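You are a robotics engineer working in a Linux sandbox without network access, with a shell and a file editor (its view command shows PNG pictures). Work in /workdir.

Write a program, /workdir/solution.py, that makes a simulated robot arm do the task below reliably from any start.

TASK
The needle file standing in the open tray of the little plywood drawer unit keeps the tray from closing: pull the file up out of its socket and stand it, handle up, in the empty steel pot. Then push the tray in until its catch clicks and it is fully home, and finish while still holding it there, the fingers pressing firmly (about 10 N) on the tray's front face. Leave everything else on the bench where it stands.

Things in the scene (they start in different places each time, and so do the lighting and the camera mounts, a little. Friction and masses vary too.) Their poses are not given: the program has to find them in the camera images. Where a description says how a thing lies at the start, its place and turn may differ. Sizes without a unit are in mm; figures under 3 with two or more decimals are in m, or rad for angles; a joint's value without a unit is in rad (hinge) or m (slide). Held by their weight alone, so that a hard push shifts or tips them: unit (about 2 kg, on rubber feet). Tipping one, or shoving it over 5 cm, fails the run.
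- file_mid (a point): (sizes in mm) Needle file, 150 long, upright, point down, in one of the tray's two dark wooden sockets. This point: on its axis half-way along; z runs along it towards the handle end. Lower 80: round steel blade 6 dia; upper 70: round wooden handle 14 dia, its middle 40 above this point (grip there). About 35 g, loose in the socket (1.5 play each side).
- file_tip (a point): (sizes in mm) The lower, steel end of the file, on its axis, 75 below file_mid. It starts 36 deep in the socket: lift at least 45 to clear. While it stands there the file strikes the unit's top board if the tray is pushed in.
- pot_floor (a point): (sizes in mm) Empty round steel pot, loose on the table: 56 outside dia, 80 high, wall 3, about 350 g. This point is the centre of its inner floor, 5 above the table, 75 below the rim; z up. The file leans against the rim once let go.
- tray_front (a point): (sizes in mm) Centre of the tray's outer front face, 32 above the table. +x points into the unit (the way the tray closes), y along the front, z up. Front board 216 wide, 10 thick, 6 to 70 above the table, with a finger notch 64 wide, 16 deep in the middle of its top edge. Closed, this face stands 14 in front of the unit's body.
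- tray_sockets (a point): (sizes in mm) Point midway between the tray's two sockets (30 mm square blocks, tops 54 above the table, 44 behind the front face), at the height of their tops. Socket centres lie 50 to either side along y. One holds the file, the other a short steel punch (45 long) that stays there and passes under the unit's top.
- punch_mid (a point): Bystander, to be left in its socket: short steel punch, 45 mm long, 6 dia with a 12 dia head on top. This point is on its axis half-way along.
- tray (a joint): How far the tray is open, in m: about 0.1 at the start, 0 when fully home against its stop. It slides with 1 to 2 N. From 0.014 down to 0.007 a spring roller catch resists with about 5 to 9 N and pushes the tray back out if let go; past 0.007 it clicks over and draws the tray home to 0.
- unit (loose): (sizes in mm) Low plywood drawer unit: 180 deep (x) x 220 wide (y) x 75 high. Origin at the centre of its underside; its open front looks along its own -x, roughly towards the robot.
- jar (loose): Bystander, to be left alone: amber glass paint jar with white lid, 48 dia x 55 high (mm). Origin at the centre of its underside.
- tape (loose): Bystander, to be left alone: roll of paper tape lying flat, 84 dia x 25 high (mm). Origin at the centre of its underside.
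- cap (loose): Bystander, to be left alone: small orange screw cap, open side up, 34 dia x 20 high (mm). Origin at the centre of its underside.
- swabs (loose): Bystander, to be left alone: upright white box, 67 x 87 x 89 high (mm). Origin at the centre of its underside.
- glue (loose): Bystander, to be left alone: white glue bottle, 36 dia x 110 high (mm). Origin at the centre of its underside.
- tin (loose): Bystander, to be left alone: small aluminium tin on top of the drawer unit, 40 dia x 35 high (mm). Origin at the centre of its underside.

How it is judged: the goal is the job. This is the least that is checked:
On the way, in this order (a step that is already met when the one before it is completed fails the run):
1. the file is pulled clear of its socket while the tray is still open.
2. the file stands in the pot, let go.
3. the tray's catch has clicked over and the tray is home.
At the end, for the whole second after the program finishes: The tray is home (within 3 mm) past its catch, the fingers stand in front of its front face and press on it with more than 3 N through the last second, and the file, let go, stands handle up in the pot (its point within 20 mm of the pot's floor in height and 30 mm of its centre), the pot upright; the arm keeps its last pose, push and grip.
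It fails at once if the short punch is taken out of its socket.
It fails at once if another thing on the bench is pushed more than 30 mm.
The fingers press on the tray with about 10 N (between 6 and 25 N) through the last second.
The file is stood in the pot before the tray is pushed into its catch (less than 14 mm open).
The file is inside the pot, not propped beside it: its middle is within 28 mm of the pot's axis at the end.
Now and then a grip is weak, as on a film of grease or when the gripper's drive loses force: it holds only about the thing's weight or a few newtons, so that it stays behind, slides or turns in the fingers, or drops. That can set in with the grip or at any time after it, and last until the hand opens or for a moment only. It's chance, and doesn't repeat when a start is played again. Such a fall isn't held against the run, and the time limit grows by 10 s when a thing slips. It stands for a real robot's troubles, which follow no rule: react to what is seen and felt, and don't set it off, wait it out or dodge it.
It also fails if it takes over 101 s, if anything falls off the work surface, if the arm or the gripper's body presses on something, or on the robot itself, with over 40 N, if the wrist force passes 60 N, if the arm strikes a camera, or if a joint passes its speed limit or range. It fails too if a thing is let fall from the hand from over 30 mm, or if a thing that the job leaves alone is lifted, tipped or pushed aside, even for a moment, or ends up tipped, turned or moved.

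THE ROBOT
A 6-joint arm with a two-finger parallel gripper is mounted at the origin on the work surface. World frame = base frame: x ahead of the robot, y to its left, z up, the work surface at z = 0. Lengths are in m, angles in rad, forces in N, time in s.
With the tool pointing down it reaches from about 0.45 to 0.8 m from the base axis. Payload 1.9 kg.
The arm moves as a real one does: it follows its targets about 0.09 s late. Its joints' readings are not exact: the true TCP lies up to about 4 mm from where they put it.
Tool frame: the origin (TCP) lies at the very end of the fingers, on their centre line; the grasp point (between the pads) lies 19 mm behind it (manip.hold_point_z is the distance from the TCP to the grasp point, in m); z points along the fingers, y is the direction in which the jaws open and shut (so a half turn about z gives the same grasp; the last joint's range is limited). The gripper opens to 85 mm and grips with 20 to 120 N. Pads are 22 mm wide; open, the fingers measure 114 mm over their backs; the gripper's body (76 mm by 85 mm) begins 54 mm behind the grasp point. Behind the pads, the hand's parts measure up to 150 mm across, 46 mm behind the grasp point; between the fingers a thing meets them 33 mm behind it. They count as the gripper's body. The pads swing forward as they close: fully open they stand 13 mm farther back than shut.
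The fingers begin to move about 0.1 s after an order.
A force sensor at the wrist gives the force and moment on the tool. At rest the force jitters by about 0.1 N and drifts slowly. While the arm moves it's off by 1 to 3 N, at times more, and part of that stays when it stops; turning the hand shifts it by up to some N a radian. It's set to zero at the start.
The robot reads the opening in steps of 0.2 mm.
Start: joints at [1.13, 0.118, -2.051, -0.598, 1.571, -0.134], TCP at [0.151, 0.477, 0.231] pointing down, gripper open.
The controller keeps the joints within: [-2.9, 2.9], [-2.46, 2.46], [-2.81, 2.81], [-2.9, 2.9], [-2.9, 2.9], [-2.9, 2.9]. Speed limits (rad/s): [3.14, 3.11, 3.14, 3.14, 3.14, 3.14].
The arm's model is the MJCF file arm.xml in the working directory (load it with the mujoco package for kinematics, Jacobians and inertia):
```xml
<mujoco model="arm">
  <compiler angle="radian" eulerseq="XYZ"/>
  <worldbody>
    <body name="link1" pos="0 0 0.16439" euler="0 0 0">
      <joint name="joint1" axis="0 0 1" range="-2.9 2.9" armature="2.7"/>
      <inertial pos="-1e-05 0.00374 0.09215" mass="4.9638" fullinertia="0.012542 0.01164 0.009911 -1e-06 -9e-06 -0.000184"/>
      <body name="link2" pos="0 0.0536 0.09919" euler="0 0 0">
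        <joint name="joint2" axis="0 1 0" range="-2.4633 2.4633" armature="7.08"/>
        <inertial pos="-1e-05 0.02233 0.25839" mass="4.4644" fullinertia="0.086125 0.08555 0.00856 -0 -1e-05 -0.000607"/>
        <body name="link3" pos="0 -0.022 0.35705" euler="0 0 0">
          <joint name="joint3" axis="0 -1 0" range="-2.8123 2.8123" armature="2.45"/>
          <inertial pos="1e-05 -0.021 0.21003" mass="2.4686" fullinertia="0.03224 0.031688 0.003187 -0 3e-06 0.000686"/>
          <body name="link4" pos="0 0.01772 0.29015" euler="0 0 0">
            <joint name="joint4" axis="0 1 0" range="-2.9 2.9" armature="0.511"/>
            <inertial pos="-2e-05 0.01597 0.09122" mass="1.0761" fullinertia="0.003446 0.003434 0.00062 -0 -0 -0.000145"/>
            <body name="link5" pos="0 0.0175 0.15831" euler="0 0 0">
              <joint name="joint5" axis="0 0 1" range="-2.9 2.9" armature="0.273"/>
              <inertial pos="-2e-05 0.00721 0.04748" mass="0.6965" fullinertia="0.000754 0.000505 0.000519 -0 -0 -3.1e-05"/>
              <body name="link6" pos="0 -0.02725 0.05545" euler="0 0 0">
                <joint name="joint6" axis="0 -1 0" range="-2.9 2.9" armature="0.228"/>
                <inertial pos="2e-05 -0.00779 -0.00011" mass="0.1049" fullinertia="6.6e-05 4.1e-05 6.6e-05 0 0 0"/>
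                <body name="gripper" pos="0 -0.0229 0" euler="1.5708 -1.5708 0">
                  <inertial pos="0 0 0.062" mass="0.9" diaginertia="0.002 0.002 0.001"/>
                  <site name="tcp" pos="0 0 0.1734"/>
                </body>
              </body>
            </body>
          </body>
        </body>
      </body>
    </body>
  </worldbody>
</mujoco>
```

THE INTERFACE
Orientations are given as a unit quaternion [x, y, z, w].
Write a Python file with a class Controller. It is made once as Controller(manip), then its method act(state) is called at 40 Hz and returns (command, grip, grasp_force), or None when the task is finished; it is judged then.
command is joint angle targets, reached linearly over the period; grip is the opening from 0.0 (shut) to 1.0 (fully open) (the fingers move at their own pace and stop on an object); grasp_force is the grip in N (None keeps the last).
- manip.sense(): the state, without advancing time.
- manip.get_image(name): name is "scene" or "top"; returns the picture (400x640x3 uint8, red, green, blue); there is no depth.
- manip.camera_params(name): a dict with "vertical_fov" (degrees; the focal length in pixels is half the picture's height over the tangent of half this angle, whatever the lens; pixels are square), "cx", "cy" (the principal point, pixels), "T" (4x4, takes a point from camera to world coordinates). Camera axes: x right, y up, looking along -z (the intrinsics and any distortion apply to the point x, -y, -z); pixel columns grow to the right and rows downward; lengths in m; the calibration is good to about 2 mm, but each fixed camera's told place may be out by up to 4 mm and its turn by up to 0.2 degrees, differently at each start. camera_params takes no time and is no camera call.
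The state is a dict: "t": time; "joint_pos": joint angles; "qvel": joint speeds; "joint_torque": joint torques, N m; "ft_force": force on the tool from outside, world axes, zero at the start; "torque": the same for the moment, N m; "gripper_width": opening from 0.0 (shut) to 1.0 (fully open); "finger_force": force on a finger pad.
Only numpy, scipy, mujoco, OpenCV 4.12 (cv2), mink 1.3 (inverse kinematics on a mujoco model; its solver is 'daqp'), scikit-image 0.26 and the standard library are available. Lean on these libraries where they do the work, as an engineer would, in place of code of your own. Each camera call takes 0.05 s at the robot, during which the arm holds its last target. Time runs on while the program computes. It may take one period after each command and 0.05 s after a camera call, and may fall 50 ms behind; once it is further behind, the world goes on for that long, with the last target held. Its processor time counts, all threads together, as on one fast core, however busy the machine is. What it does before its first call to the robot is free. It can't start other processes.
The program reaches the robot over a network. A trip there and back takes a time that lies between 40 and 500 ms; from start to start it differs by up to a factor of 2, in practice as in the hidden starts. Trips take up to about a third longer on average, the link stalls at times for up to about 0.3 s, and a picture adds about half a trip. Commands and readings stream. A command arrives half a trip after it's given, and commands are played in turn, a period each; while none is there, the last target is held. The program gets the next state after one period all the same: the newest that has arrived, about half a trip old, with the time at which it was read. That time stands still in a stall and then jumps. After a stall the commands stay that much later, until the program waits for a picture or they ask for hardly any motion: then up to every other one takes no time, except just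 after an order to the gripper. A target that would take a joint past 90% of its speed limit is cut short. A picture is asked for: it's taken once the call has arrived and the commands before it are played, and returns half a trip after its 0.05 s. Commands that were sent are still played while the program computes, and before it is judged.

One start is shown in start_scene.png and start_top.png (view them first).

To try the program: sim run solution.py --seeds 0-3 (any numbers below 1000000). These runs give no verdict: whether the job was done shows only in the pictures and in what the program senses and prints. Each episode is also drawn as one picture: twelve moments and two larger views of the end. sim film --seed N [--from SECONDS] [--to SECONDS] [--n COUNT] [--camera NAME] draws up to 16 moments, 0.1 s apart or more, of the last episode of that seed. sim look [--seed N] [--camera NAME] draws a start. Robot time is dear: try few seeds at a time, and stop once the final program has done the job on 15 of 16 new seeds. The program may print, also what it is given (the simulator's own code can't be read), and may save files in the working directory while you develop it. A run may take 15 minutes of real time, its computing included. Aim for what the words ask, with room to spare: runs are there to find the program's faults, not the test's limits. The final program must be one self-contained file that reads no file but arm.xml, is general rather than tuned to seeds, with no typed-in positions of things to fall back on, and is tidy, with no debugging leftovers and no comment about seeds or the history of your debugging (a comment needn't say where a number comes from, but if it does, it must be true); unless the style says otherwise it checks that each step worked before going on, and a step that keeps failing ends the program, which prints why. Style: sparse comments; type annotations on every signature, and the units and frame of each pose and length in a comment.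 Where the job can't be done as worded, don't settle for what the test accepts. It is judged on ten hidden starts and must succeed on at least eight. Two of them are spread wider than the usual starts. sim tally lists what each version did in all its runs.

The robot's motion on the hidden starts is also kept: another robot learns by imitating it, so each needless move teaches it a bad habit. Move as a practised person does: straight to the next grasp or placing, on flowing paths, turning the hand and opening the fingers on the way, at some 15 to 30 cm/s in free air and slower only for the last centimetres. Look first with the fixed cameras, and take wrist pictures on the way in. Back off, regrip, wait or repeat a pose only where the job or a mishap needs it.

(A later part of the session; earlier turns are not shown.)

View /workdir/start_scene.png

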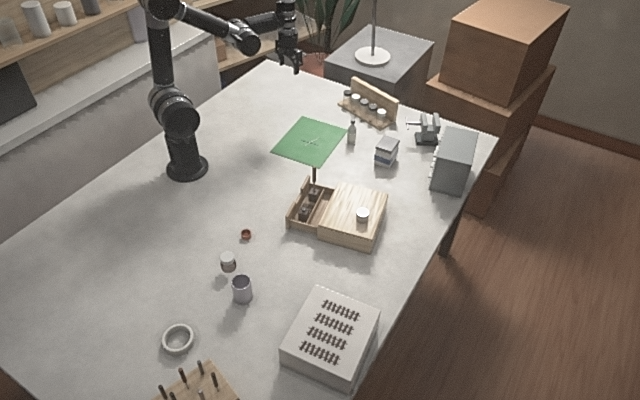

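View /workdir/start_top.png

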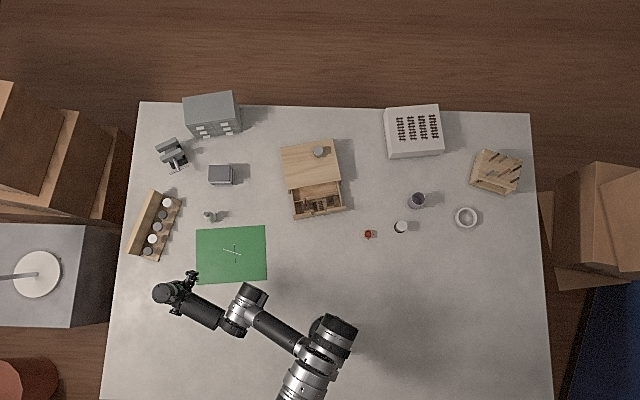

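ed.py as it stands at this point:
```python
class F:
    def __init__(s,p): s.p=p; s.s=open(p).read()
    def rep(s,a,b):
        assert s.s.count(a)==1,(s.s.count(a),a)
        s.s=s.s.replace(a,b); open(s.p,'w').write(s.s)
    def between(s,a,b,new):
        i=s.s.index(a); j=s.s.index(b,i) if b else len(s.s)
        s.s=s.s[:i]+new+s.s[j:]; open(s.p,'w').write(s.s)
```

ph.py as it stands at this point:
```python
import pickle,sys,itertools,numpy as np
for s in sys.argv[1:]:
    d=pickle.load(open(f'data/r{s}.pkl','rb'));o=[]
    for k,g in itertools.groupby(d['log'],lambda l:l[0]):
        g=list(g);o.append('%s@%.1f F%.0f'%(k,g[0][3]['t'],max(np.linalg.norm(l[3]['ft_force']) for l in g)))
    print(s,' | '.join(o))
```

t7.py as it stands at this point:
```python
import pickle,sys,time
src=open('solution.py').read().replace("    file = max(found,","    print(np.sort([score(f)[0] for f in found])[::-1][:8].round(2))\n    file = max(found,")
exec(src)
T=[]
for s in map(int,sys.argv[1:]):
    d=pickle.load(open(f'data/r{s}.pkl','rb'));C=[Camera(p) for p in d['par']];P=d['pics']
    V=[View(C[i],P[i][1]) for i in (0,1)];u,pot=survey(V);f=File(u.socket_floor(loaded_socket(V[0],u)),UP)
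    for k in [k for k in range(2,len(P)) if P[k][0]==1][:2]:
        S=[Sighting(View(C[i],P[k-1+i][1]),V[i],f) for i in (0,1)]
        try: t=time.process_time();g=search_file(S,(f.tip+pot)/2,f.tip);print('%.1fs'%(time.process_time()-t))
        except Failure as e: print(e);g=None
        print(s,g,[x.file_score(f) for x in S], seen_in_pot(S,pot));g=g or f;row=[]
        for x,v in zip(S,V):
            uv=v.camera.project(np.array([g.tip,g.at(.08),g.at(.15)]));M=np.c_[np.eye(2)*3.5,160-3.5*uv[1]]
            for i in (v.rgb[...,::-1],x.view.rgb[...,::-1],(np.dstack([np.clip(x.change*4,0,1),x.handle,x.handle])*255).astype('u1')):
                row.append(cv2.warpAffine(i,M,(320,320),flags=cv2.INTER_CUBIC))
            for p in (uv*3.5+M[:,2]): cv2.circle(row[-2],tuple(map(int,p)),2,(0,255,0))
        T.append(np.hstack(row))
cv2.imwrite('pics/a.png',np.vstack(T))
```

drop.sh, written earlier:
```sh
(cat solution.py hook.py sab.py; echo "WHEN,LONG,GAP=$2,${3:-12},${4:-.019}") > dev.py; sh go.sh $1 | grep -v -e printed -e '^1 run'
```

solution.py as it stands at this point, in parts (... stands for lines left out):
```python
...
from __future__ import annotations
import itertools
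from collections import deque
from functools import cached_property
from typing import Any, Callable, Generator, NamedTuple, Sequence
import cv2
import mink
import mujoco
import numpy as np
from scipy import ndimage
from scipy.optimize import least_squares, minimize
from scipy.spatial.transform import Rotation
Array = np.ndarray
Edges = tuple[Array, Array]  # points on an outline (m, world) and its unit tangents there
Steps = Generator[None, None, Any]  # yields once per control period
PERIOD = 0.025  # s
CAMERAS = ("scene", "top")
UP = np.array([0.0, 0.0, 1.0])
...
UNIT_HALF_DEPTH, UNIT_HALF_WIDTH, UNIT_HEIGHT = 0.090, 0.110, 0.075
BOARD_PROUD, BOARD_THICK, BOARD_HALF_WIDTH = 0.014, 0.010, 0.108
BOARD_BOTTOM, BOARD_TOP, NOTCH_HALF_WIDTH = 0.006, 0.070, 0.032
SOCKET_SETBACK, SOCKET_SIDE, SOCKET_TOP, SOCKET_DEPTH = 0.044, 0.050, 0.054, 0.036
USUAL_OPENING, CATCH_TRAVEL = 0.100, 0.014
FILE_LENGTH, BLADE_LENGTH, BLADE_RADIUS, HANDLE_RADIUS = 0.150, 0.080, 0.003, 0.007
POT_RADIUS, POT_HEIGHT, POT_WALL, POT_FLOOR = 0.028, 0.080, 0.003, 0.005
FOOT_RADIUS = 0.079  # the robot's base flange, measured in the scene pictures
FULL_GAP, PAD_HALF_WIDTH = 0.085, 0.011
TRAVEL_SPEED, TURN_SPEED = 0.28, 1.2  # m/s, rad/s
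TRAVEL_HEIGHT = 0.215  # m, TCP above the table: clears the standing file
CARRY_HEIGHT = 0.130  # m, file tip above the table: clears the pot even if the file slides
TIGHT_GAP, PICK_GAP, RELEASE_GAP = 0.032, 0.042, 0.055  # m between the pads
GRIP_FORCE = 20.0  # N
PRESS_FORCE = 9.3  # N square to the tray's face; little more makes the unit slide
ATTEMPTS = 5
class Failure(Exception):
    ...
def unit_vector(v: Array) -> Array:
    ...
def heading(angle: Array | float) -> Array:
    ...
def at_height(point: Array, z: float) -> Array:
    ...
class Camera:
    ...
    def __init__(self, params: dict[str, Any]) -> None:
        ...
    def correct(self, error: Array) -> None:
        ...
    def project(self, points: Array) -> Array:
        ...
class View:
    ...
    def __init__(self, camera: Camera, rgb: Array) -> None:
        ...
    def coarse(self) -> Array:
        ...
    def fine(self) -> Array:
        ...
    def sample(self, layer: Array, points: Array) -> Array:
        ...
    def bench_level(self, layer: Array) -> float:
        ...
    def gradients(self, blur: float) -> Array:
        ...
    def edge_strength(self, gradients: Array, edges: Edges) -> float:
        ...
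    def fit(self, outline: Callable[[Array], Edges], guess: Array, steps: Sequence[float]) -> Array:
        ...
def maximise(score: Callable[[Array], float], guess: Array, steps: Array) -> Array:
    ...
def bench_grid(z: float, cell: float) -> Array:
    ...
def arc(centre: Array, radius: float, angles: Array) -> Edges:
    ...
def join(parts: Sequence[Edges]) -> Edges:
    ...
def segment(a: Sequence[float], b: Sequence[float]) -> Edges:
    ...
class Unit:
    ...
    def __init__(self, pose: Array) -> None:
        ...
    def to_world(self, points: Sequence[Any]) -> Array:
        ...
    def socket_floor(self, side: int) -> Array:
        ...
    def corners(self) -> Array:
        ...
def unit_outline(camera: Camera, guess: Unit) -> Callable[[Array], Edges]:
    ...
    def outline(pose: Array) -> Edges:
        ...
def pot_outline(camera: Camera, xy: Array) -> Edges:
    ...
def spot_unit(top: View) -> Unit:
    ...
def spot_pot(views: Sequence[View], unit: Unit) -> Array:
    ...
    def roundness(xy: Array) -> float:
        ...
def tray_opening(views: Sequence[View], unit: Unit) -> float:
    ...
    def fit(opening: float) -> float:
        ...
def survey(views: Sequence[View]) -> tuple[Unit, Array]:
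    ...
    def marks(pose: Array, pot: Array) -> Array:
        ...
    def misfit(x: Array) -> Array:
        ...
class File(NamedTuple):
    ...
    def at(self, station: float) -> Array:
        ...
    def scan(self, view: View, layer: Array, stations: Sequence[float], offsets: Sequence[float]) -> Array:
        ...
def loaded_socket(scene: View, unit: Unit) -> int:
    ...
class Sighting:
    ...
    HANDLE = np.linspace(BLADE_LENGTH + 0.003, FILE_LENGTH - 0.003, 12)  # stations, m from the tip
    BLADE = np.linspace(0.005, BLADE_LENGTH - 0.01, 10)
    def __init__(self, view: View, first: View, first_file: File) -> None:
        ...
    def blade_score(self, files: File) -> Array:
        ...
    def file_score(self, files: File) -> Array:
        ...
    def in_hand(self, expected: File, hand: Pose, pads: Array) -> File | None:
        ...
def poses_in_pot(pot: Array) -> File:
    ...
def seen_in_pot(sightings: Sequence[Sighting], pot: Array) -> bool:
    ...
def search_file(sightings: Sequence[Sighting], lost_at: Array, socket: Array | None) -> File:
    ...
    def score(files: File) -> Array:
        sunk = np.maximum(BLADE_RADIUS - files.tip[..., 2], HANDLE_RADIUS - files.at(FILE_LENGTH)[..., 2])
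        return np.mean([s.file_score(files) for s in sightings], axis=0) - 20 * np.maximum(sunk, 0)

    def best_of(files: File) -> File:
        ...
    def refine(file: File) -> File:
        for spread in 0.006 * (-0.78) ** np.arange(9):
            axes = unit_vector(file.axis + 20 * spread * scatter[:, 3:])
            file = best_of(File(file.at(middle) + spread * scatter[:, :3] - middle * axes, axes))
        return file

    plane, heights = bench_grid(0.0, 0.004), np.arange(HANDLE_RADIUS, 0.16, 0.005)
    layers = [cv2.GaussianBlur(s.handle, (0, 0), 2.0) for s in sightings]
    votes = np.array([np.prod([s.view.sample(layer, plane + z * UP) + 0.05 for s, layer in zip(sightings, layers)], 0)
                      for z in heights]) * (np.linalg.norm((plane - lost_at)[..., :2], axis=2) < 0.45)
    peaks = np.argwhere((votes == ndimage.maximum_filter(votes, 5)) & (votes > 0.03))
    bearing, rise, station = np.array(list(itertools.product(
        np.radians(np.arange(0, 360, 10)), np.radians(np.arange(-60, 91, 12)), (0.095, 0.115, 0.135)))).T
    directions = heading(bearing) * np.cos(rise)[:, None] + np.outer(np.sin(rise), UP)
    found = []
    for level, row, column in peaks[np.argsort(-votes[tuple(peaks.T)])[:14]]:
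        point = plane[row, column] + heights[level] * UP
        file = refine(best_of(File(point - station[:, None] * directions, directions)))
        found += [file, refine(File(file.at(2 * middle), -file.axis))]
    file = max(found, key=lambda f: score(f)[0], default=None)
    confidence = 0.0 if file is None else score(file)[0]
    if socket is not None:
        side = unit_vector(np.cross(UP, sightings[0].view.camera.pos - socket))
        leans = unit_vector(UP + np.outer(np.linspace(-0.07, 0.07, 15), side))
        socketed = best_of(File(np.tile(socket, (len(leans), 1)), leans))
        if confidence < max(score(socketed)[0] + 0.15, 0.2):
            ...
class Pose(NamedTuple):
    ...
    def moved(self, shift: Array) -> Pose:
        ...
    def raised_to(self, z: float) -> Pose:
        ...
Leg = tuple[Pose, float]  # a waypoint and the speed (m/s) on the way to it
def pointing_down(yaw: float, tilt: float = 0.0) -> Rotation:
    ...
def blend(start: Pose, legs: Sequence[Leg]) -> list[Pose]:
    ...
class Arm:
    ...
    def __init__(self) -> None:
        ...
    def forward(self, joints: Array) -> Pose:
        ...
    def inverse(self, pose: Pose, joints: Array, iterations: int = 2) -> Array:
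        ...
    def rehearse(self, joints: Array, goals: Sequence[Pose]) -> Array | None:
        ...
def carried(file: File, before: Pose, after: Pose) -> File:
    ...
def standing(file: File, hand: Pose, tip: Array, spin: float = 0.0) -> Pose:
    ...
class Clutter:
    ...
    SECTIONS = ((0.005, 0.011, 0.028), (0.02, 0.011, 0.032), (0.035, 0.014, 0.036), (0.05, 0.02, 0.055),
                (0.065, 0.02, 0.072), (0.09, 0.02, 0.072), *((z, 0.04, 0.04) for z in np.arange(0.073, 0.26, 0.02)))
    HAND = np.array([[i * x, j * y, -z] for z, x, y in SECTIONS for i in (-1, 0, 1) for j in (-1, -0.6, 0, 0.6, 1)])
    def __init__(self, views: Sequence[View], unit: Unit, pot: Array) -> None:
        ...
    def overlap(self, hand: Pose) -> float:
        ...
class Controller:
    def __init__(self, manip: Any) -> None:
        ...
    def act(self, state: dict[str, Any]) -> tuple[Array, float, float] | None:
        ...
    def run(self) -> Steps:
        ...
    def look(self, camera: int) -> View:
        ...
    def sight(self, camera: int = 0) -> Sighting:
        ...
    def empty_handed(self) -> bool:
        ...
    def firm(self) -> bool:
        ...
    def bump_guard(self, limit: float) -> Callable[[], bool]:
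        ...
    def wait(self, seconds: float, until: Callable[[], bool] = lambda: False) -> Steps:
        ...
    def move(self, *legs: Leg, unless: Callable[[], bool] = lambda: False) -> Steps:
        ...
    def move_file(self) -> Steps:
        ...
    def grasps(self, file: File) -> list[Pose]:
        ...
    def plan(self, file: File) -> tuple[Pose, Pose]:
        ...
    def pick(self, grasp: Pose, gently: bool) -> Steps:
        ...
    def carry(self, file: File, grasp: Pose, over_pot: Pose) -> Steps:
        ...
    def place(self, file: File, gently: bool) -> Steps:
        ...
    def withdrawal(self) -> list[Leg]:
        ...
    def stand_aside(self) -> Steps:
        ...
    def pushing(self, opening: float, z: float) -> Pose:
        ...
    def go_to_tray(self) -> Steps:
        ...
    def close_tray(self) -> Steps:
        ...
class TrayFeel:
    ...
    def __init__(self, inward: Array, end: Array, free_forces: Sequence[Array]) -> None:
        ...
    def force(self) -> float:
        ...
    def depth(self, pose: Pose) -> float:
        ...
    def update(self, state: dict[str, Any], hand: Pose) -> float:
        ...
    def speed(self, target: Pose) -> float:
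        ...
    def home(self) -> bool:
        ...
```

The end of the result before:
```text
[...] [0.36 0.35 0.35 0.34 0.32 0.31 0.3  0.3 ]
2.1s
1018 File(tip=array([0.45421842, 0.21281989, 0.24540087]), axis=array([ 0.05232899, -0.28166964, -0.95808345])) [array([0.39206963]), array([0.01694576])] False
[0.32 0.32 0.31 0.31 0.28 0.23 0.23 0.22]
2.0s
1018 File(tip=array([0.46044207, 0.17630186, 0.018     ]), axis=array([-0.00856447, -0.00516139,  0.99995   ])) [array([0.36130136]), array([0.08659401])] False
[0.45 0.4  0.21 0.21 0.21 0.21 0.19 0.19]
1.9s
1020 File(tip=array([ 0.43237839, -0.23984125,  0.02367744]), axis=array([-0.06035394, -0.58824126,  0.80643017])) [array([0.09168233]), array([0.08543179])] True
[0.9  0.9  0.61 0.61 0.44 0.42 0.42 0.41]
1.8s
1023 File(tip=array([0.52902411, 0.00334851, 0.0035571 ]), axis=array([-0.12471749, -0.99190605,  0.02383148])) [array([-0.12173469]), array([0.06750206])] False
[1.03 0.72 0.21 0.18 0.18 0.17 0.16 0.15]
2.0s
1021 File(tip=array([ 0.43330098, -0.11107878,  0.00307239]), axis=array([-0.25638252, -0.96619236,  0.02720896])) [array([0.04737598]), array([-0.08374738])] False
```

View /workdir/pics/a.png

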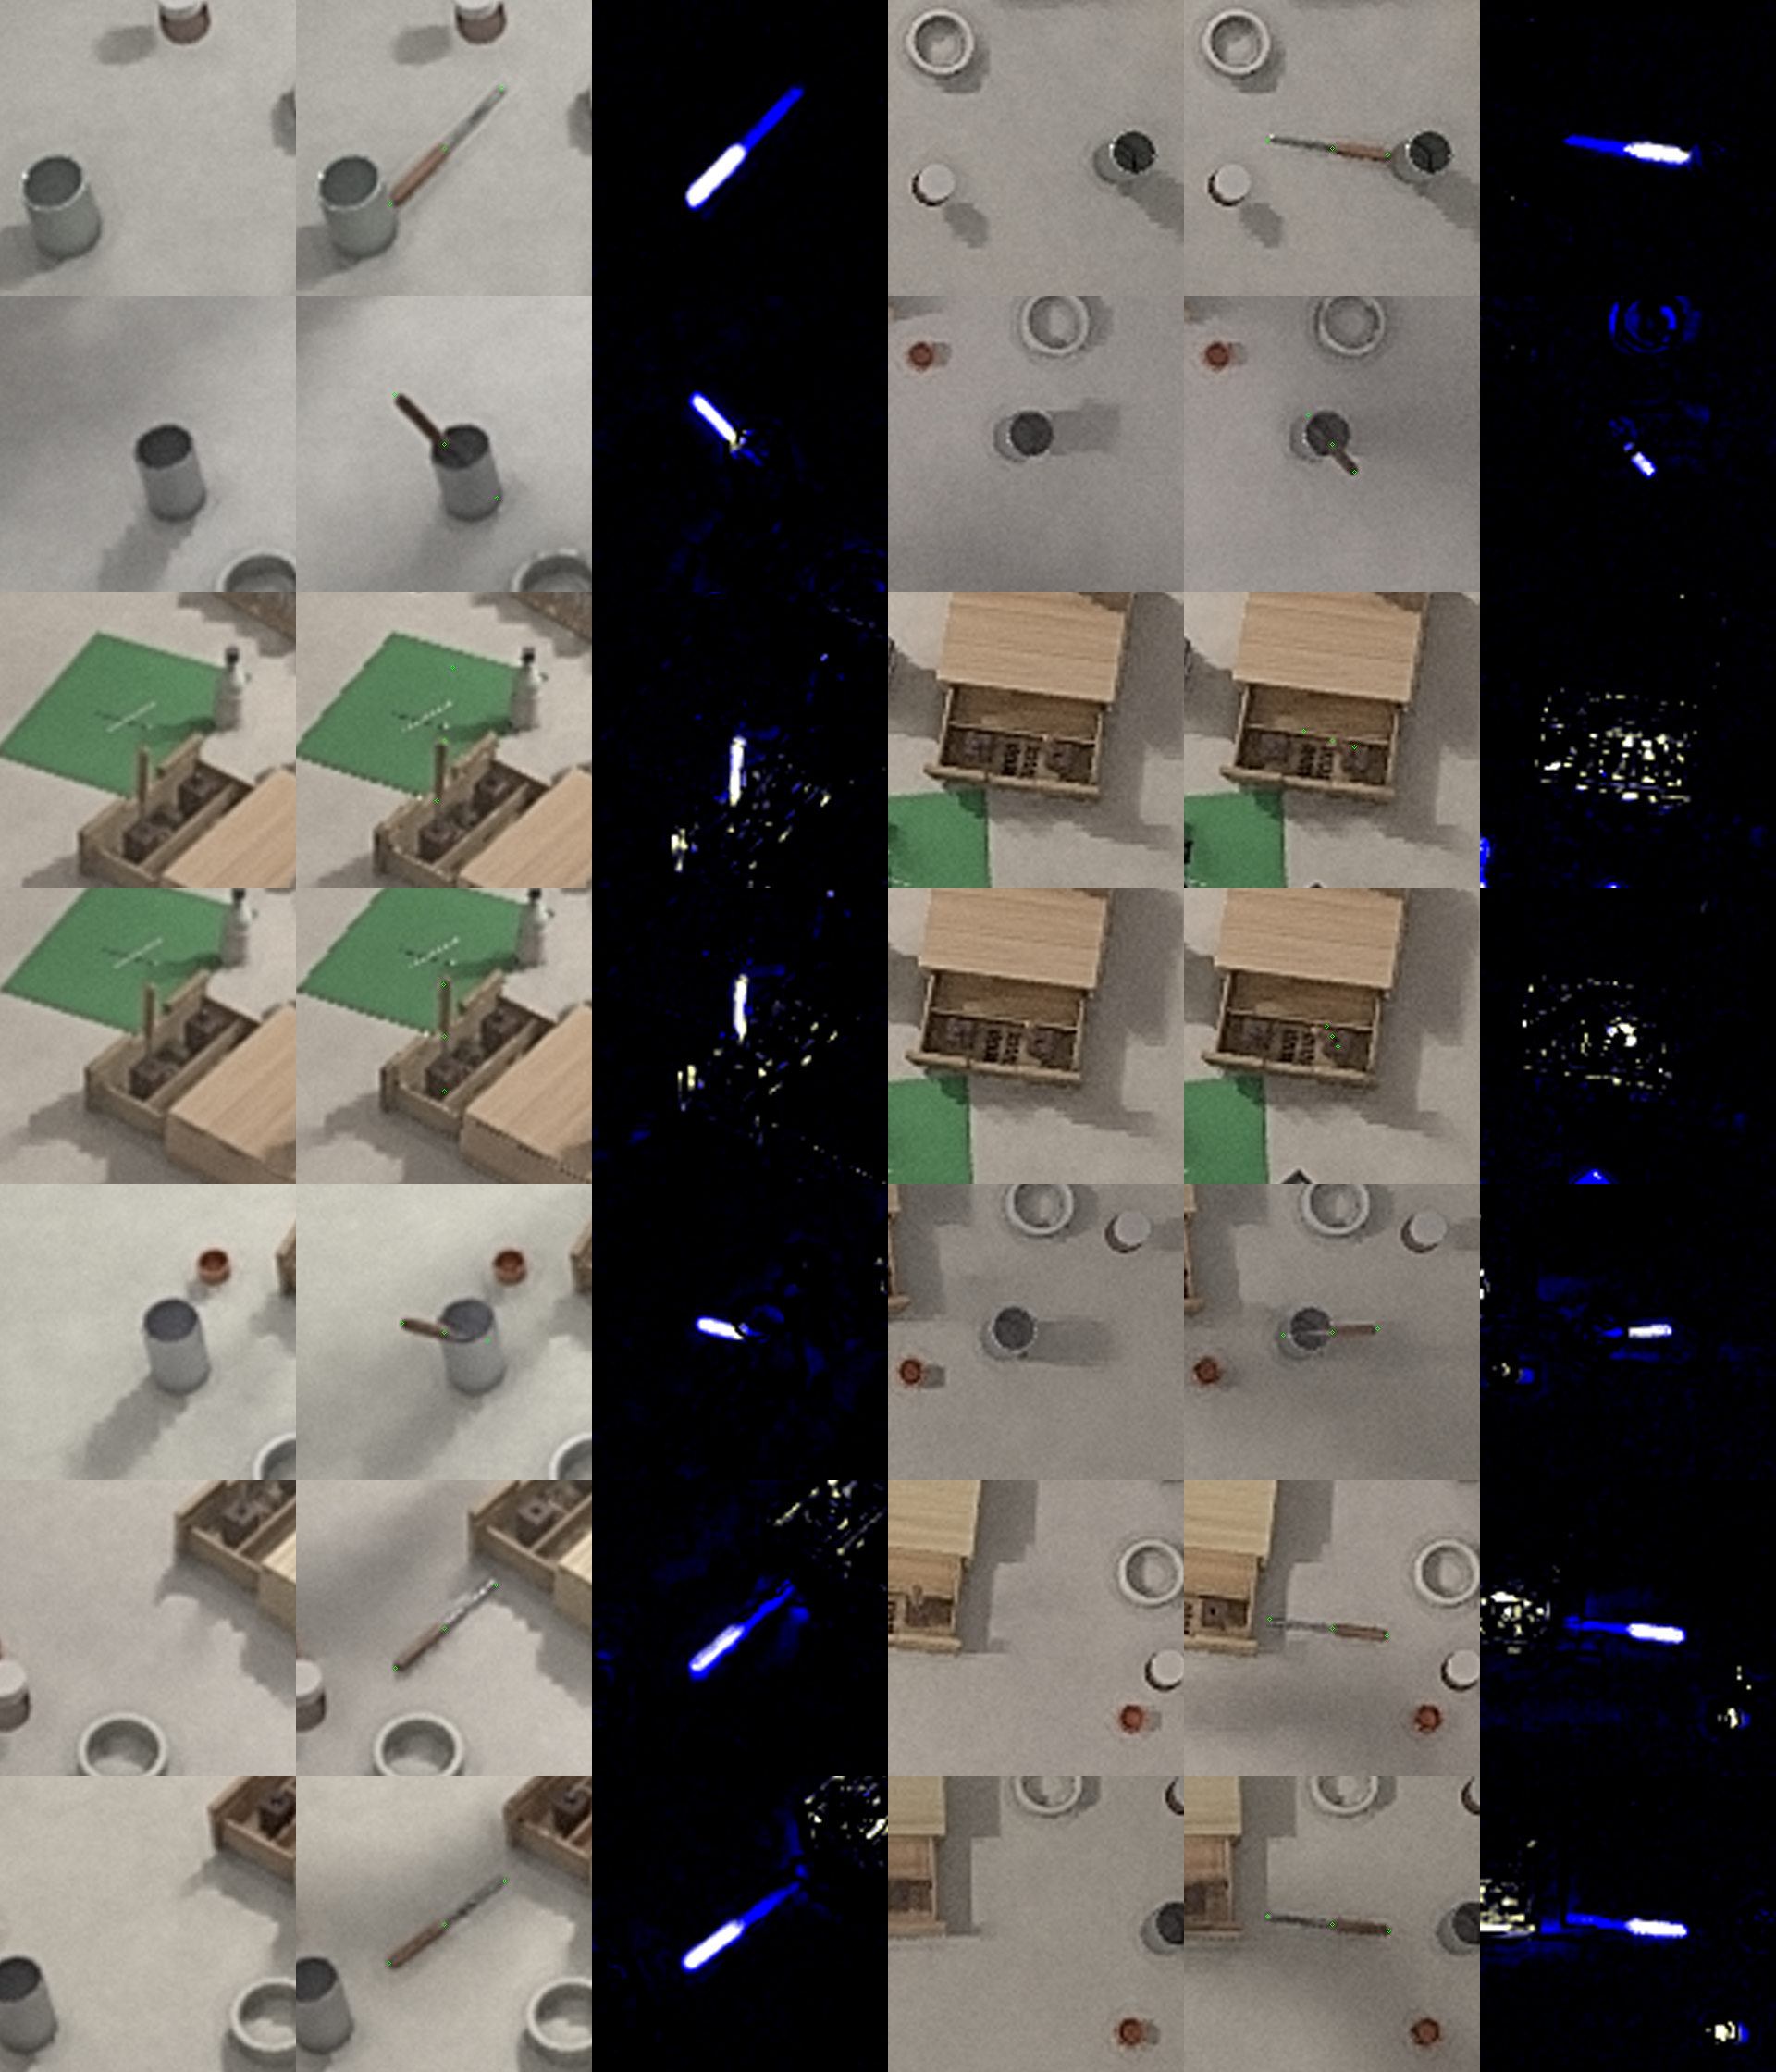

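```bash
cd /workdir; python - <<'E'
from ed import F
f=F('solution.py')
f.rep("if confidence < max(score(socketed)[0] + 0.15, 0.2):","if confidence < max(sightings[0].file_score(socketed)[0] + 0.15, 0.2):")
f.rep("""        return np.mean([s.file_score(files) for s in sightings], axis=0) - 20 * np.maximum(sunk, 0)""","""        implausible = np.maximum(sunk, files.tip[..., 2] - 0.13).clip(0)  # m into the table or up in the air
        return np.mean([s.file_score(files) for s in sightings], axis=0) - 20 * implausible""")
E
(sh drop.sh 21 60 5 .0155; sh drop.sh 24 55 3 .0155; sh drop.sh 25 36; sh drop.sh 26 44;  sh drop.sh 27 62) | grep -v peaks; python ph.py 21 24 25 26 27; python t7.py 21 24 25 26 27; sim tally | tail -6
```

View /workdir/pics/a.png

```text
seed 21: ran (41.58 s, 1.49 s of it while the program computed)
    sabotage at 6.2833 [ 0.439 -0.079  0.238]
    The file slipped out of the fingers.
    t 9.3 file [ 0.432 -0.111  0.003] [-0.24 -0.97  0.03]
    Done: the file is in the pot and the tray is held home with 9.4 N.
    hold [10.6 10.1 10.2] [10.6 10.4 10.4] depth 3.1
seed 21 drawn, picture: /workdir/pics/film_50_21.png
seed 24: ran (22.1 s, 0.31 s of it while the program computed)
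    sabotage at 5.4333 [0.539 0.089 0.238]
    The file has shifted in the fingers: allowing for it.
    Done: the file is in the pot and the tray is held home with 8.9 N.
    hold [9.8 9.3 8.2] [9.8 9.5 8.4] depth 5.1
seed 24 drawn, picture: /workdir/pics/film_51_24.png
seed 25: ran (29.72 s, 3.69 s of it while the program computed)
    sabotage at 5.875 [0.509 0.015 0.228]
    The file slipped out of the fingers.
    t 8.7 file [ 0.511 -0.05   0.043] [ 0.35  0.94 -0.04]
    The fingers missed the file.
    t 17.0 file [ 0.49  -0.023  0.003] [0.59 0.72 0.36]
    The fingers missed the file.
    t 24.6 file [0.643 0.081 0.122] [-0.73 -0.19 -0.66]
    Stopped: the arm cannot take the file from where it is to the pot.
    hold [0.  0.  0.3] [0.  0.2 0.5] depth -113.0
seed 25 drawn, picture: /workdir/pics/film_52_25.png
seed 26: ran (39.51 s, 1.14 s of it while the program computed)
    sabotage at 5.4583 [0.512 0.043 0.238]
    The file slipped out of the fingers.
    t 8.6 file [0.517 0.012 0.003] [ 0.08 -1.    0.03]
    Done: the file is in the pot and the tray is held home with 8.8 N.
    hold [9.2 9.  7.3] [9.2 9.2 7.5] depth 3.9
seed 26 drawn, picture: /workdir/pics/film_53_26.png
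seed 27: ran (20.22 s, 0.37 s of it while the program computed)
    sabotage at 6.5917 [ 0.61  -0.208  0.238]
    Done: the file is in the pot and the tray is held home with 8.8 N.
    hold [ 9.8 10.5  8.2] [ 9.8 10.7  8.4] depth 3.7
seed 27 drawn, picture: /workdir/pics/film_54_27.png
21 pick@0.0 F2 | carry@4.8 F5 | stand_aside@7.0 F4 | pick@9.3 F3 | carry@21.1 F5 | place@24.0 F10 | go_to_tray@30.2 F11 | close_tray@33.3 F16 | end@38.6 F15
24 pick@0.0 F2 | carry@4.1 F3 | place@6.7 F13 | go_to_tray@12.0 F9 | close_tray@14.9 F16 | end@19.2 F13
25 pick@0.0 F3 | carry@5.0 F5 | stand_aside@6.7 F3 | pick@8.7 F46 | stand_aside@14.8 F7 | pick@17.0 F53 | stand_aside@22.7 F42 | end@24.6 F1
26 pick@0.0 F3 | carry@4.4 F4 | stand_aside@6.2 F3 | pick@8.6 F3 | carry@19.6 F2 | place@22.5 F16 | go_to_tray@28.9 F3 | close_tray@32.0 F16 | end@36.7 F12
27 pick@0.0 F2 | carry@5.0 F3 | place@7.2 F2 | stand_aside@7.6 F2 | go_to_tray@10.3 F3 | close_tray@13.2 F16 | end@17.4 F14
[1.04 0.71 0.24 0.22 0.21 0.2  0.18 0.17]
2.0s
21 File(tip=array([ 0.43158265, -0.11066597,  0.00331955]), axis=array([-0.23790202, -0.97095481,  0.02548307])) [array([0.01651877]), array([-0.06211066])] False
[0.58 0.23 0.22 0.22 0.19 0.19 0.18 0.18]
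2.1s
21 File(tip=array([ 0.39209135, -0.32387097,  0.01698565]), axis=array([-0.3019857 , -0.48306356,  0.82186023])) [array([0.00421617]), array([-0.03654133])] True
[0.4  0.39 0.38 0.37 0.37 0.33 0.22 0.21]
2.0s
25 File(tip=array([ 0.5107613 , -0.05042392,  0.04337899]), axis=array([ 0.34823288,  0.93655674, -0.03994168])) [array([-0.19538808]), array([-0.00833246])] False
[0.32 0.32 0.32 0.31 0.27 0.24 0.15 0.13]
2.2s
25 File(tip=array([ 0.48974731, -0.0225533 ,  0.00324583]), axis=array([0.58702025, 0.7230977 , 0.36405625])) [array([-0.20434427]), array([-0.0355624])] False
[0.94 0.69 0.2  0.17 0.16 0.15 0.14 0.14]
2.2s
26 File(tip=array([0.5166512 , 0.01242281, 0.00301534]), axis=array([ 0.0751974 , -0.99684684,  0.02533252])) [array([-0.20889586]), array([-0.03456289])] False
[0.46 0.33 0.29 0.22 0.21 0.19 0.18 0.16]
2.3s
26 File(tip=array([ 0.55939526, -0.23122864,  0.01839866]), axis=array([-0.34177255, -0.48940294,  0.80229439])) [array([-0.18403729]), array([0.0794154])] True
[0.81 0.8  0.59 0.59 0.23 0.22 0.21 0.2 ]
2.3s
27 File(tip=array([ 0.62182988, -0.19184276,  0.07568399]), axis=array([ 0.18870971, -0.97865104,  0.0814296 ])) [array([0.00590482]), array([-0.00035263])] True
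version 16, dev.py: 1 runs, on seeds 21; peak wrist force 15 N, highest fall 91 mm, largest shift of a thing to be left alone 0 mm
version 17, dev.py: 1 runs, on seeds 24; peak wrist force 13 N, highest fall 14 mm, largest shift of a thing to be left alone 0 mm
version 18, dev.py: 1 runs, on seeds 25; peak wrist force 52 N, highest fall 46 mm, largest shift of a thing to be left alone 4 mm
version 19, dev.py: 1 runs, on seeds 26; peak wrist force 16 N, highest fall 102 mm, largest shift of a thing to be left alone 0 mm
version 20, dev.py: 1 runs, on seeds 27; peak wrist force 13 N, highest fall 103 mm, largest shift of a thing to be left alone 0 mm
The program as it stands hasn't run.
```

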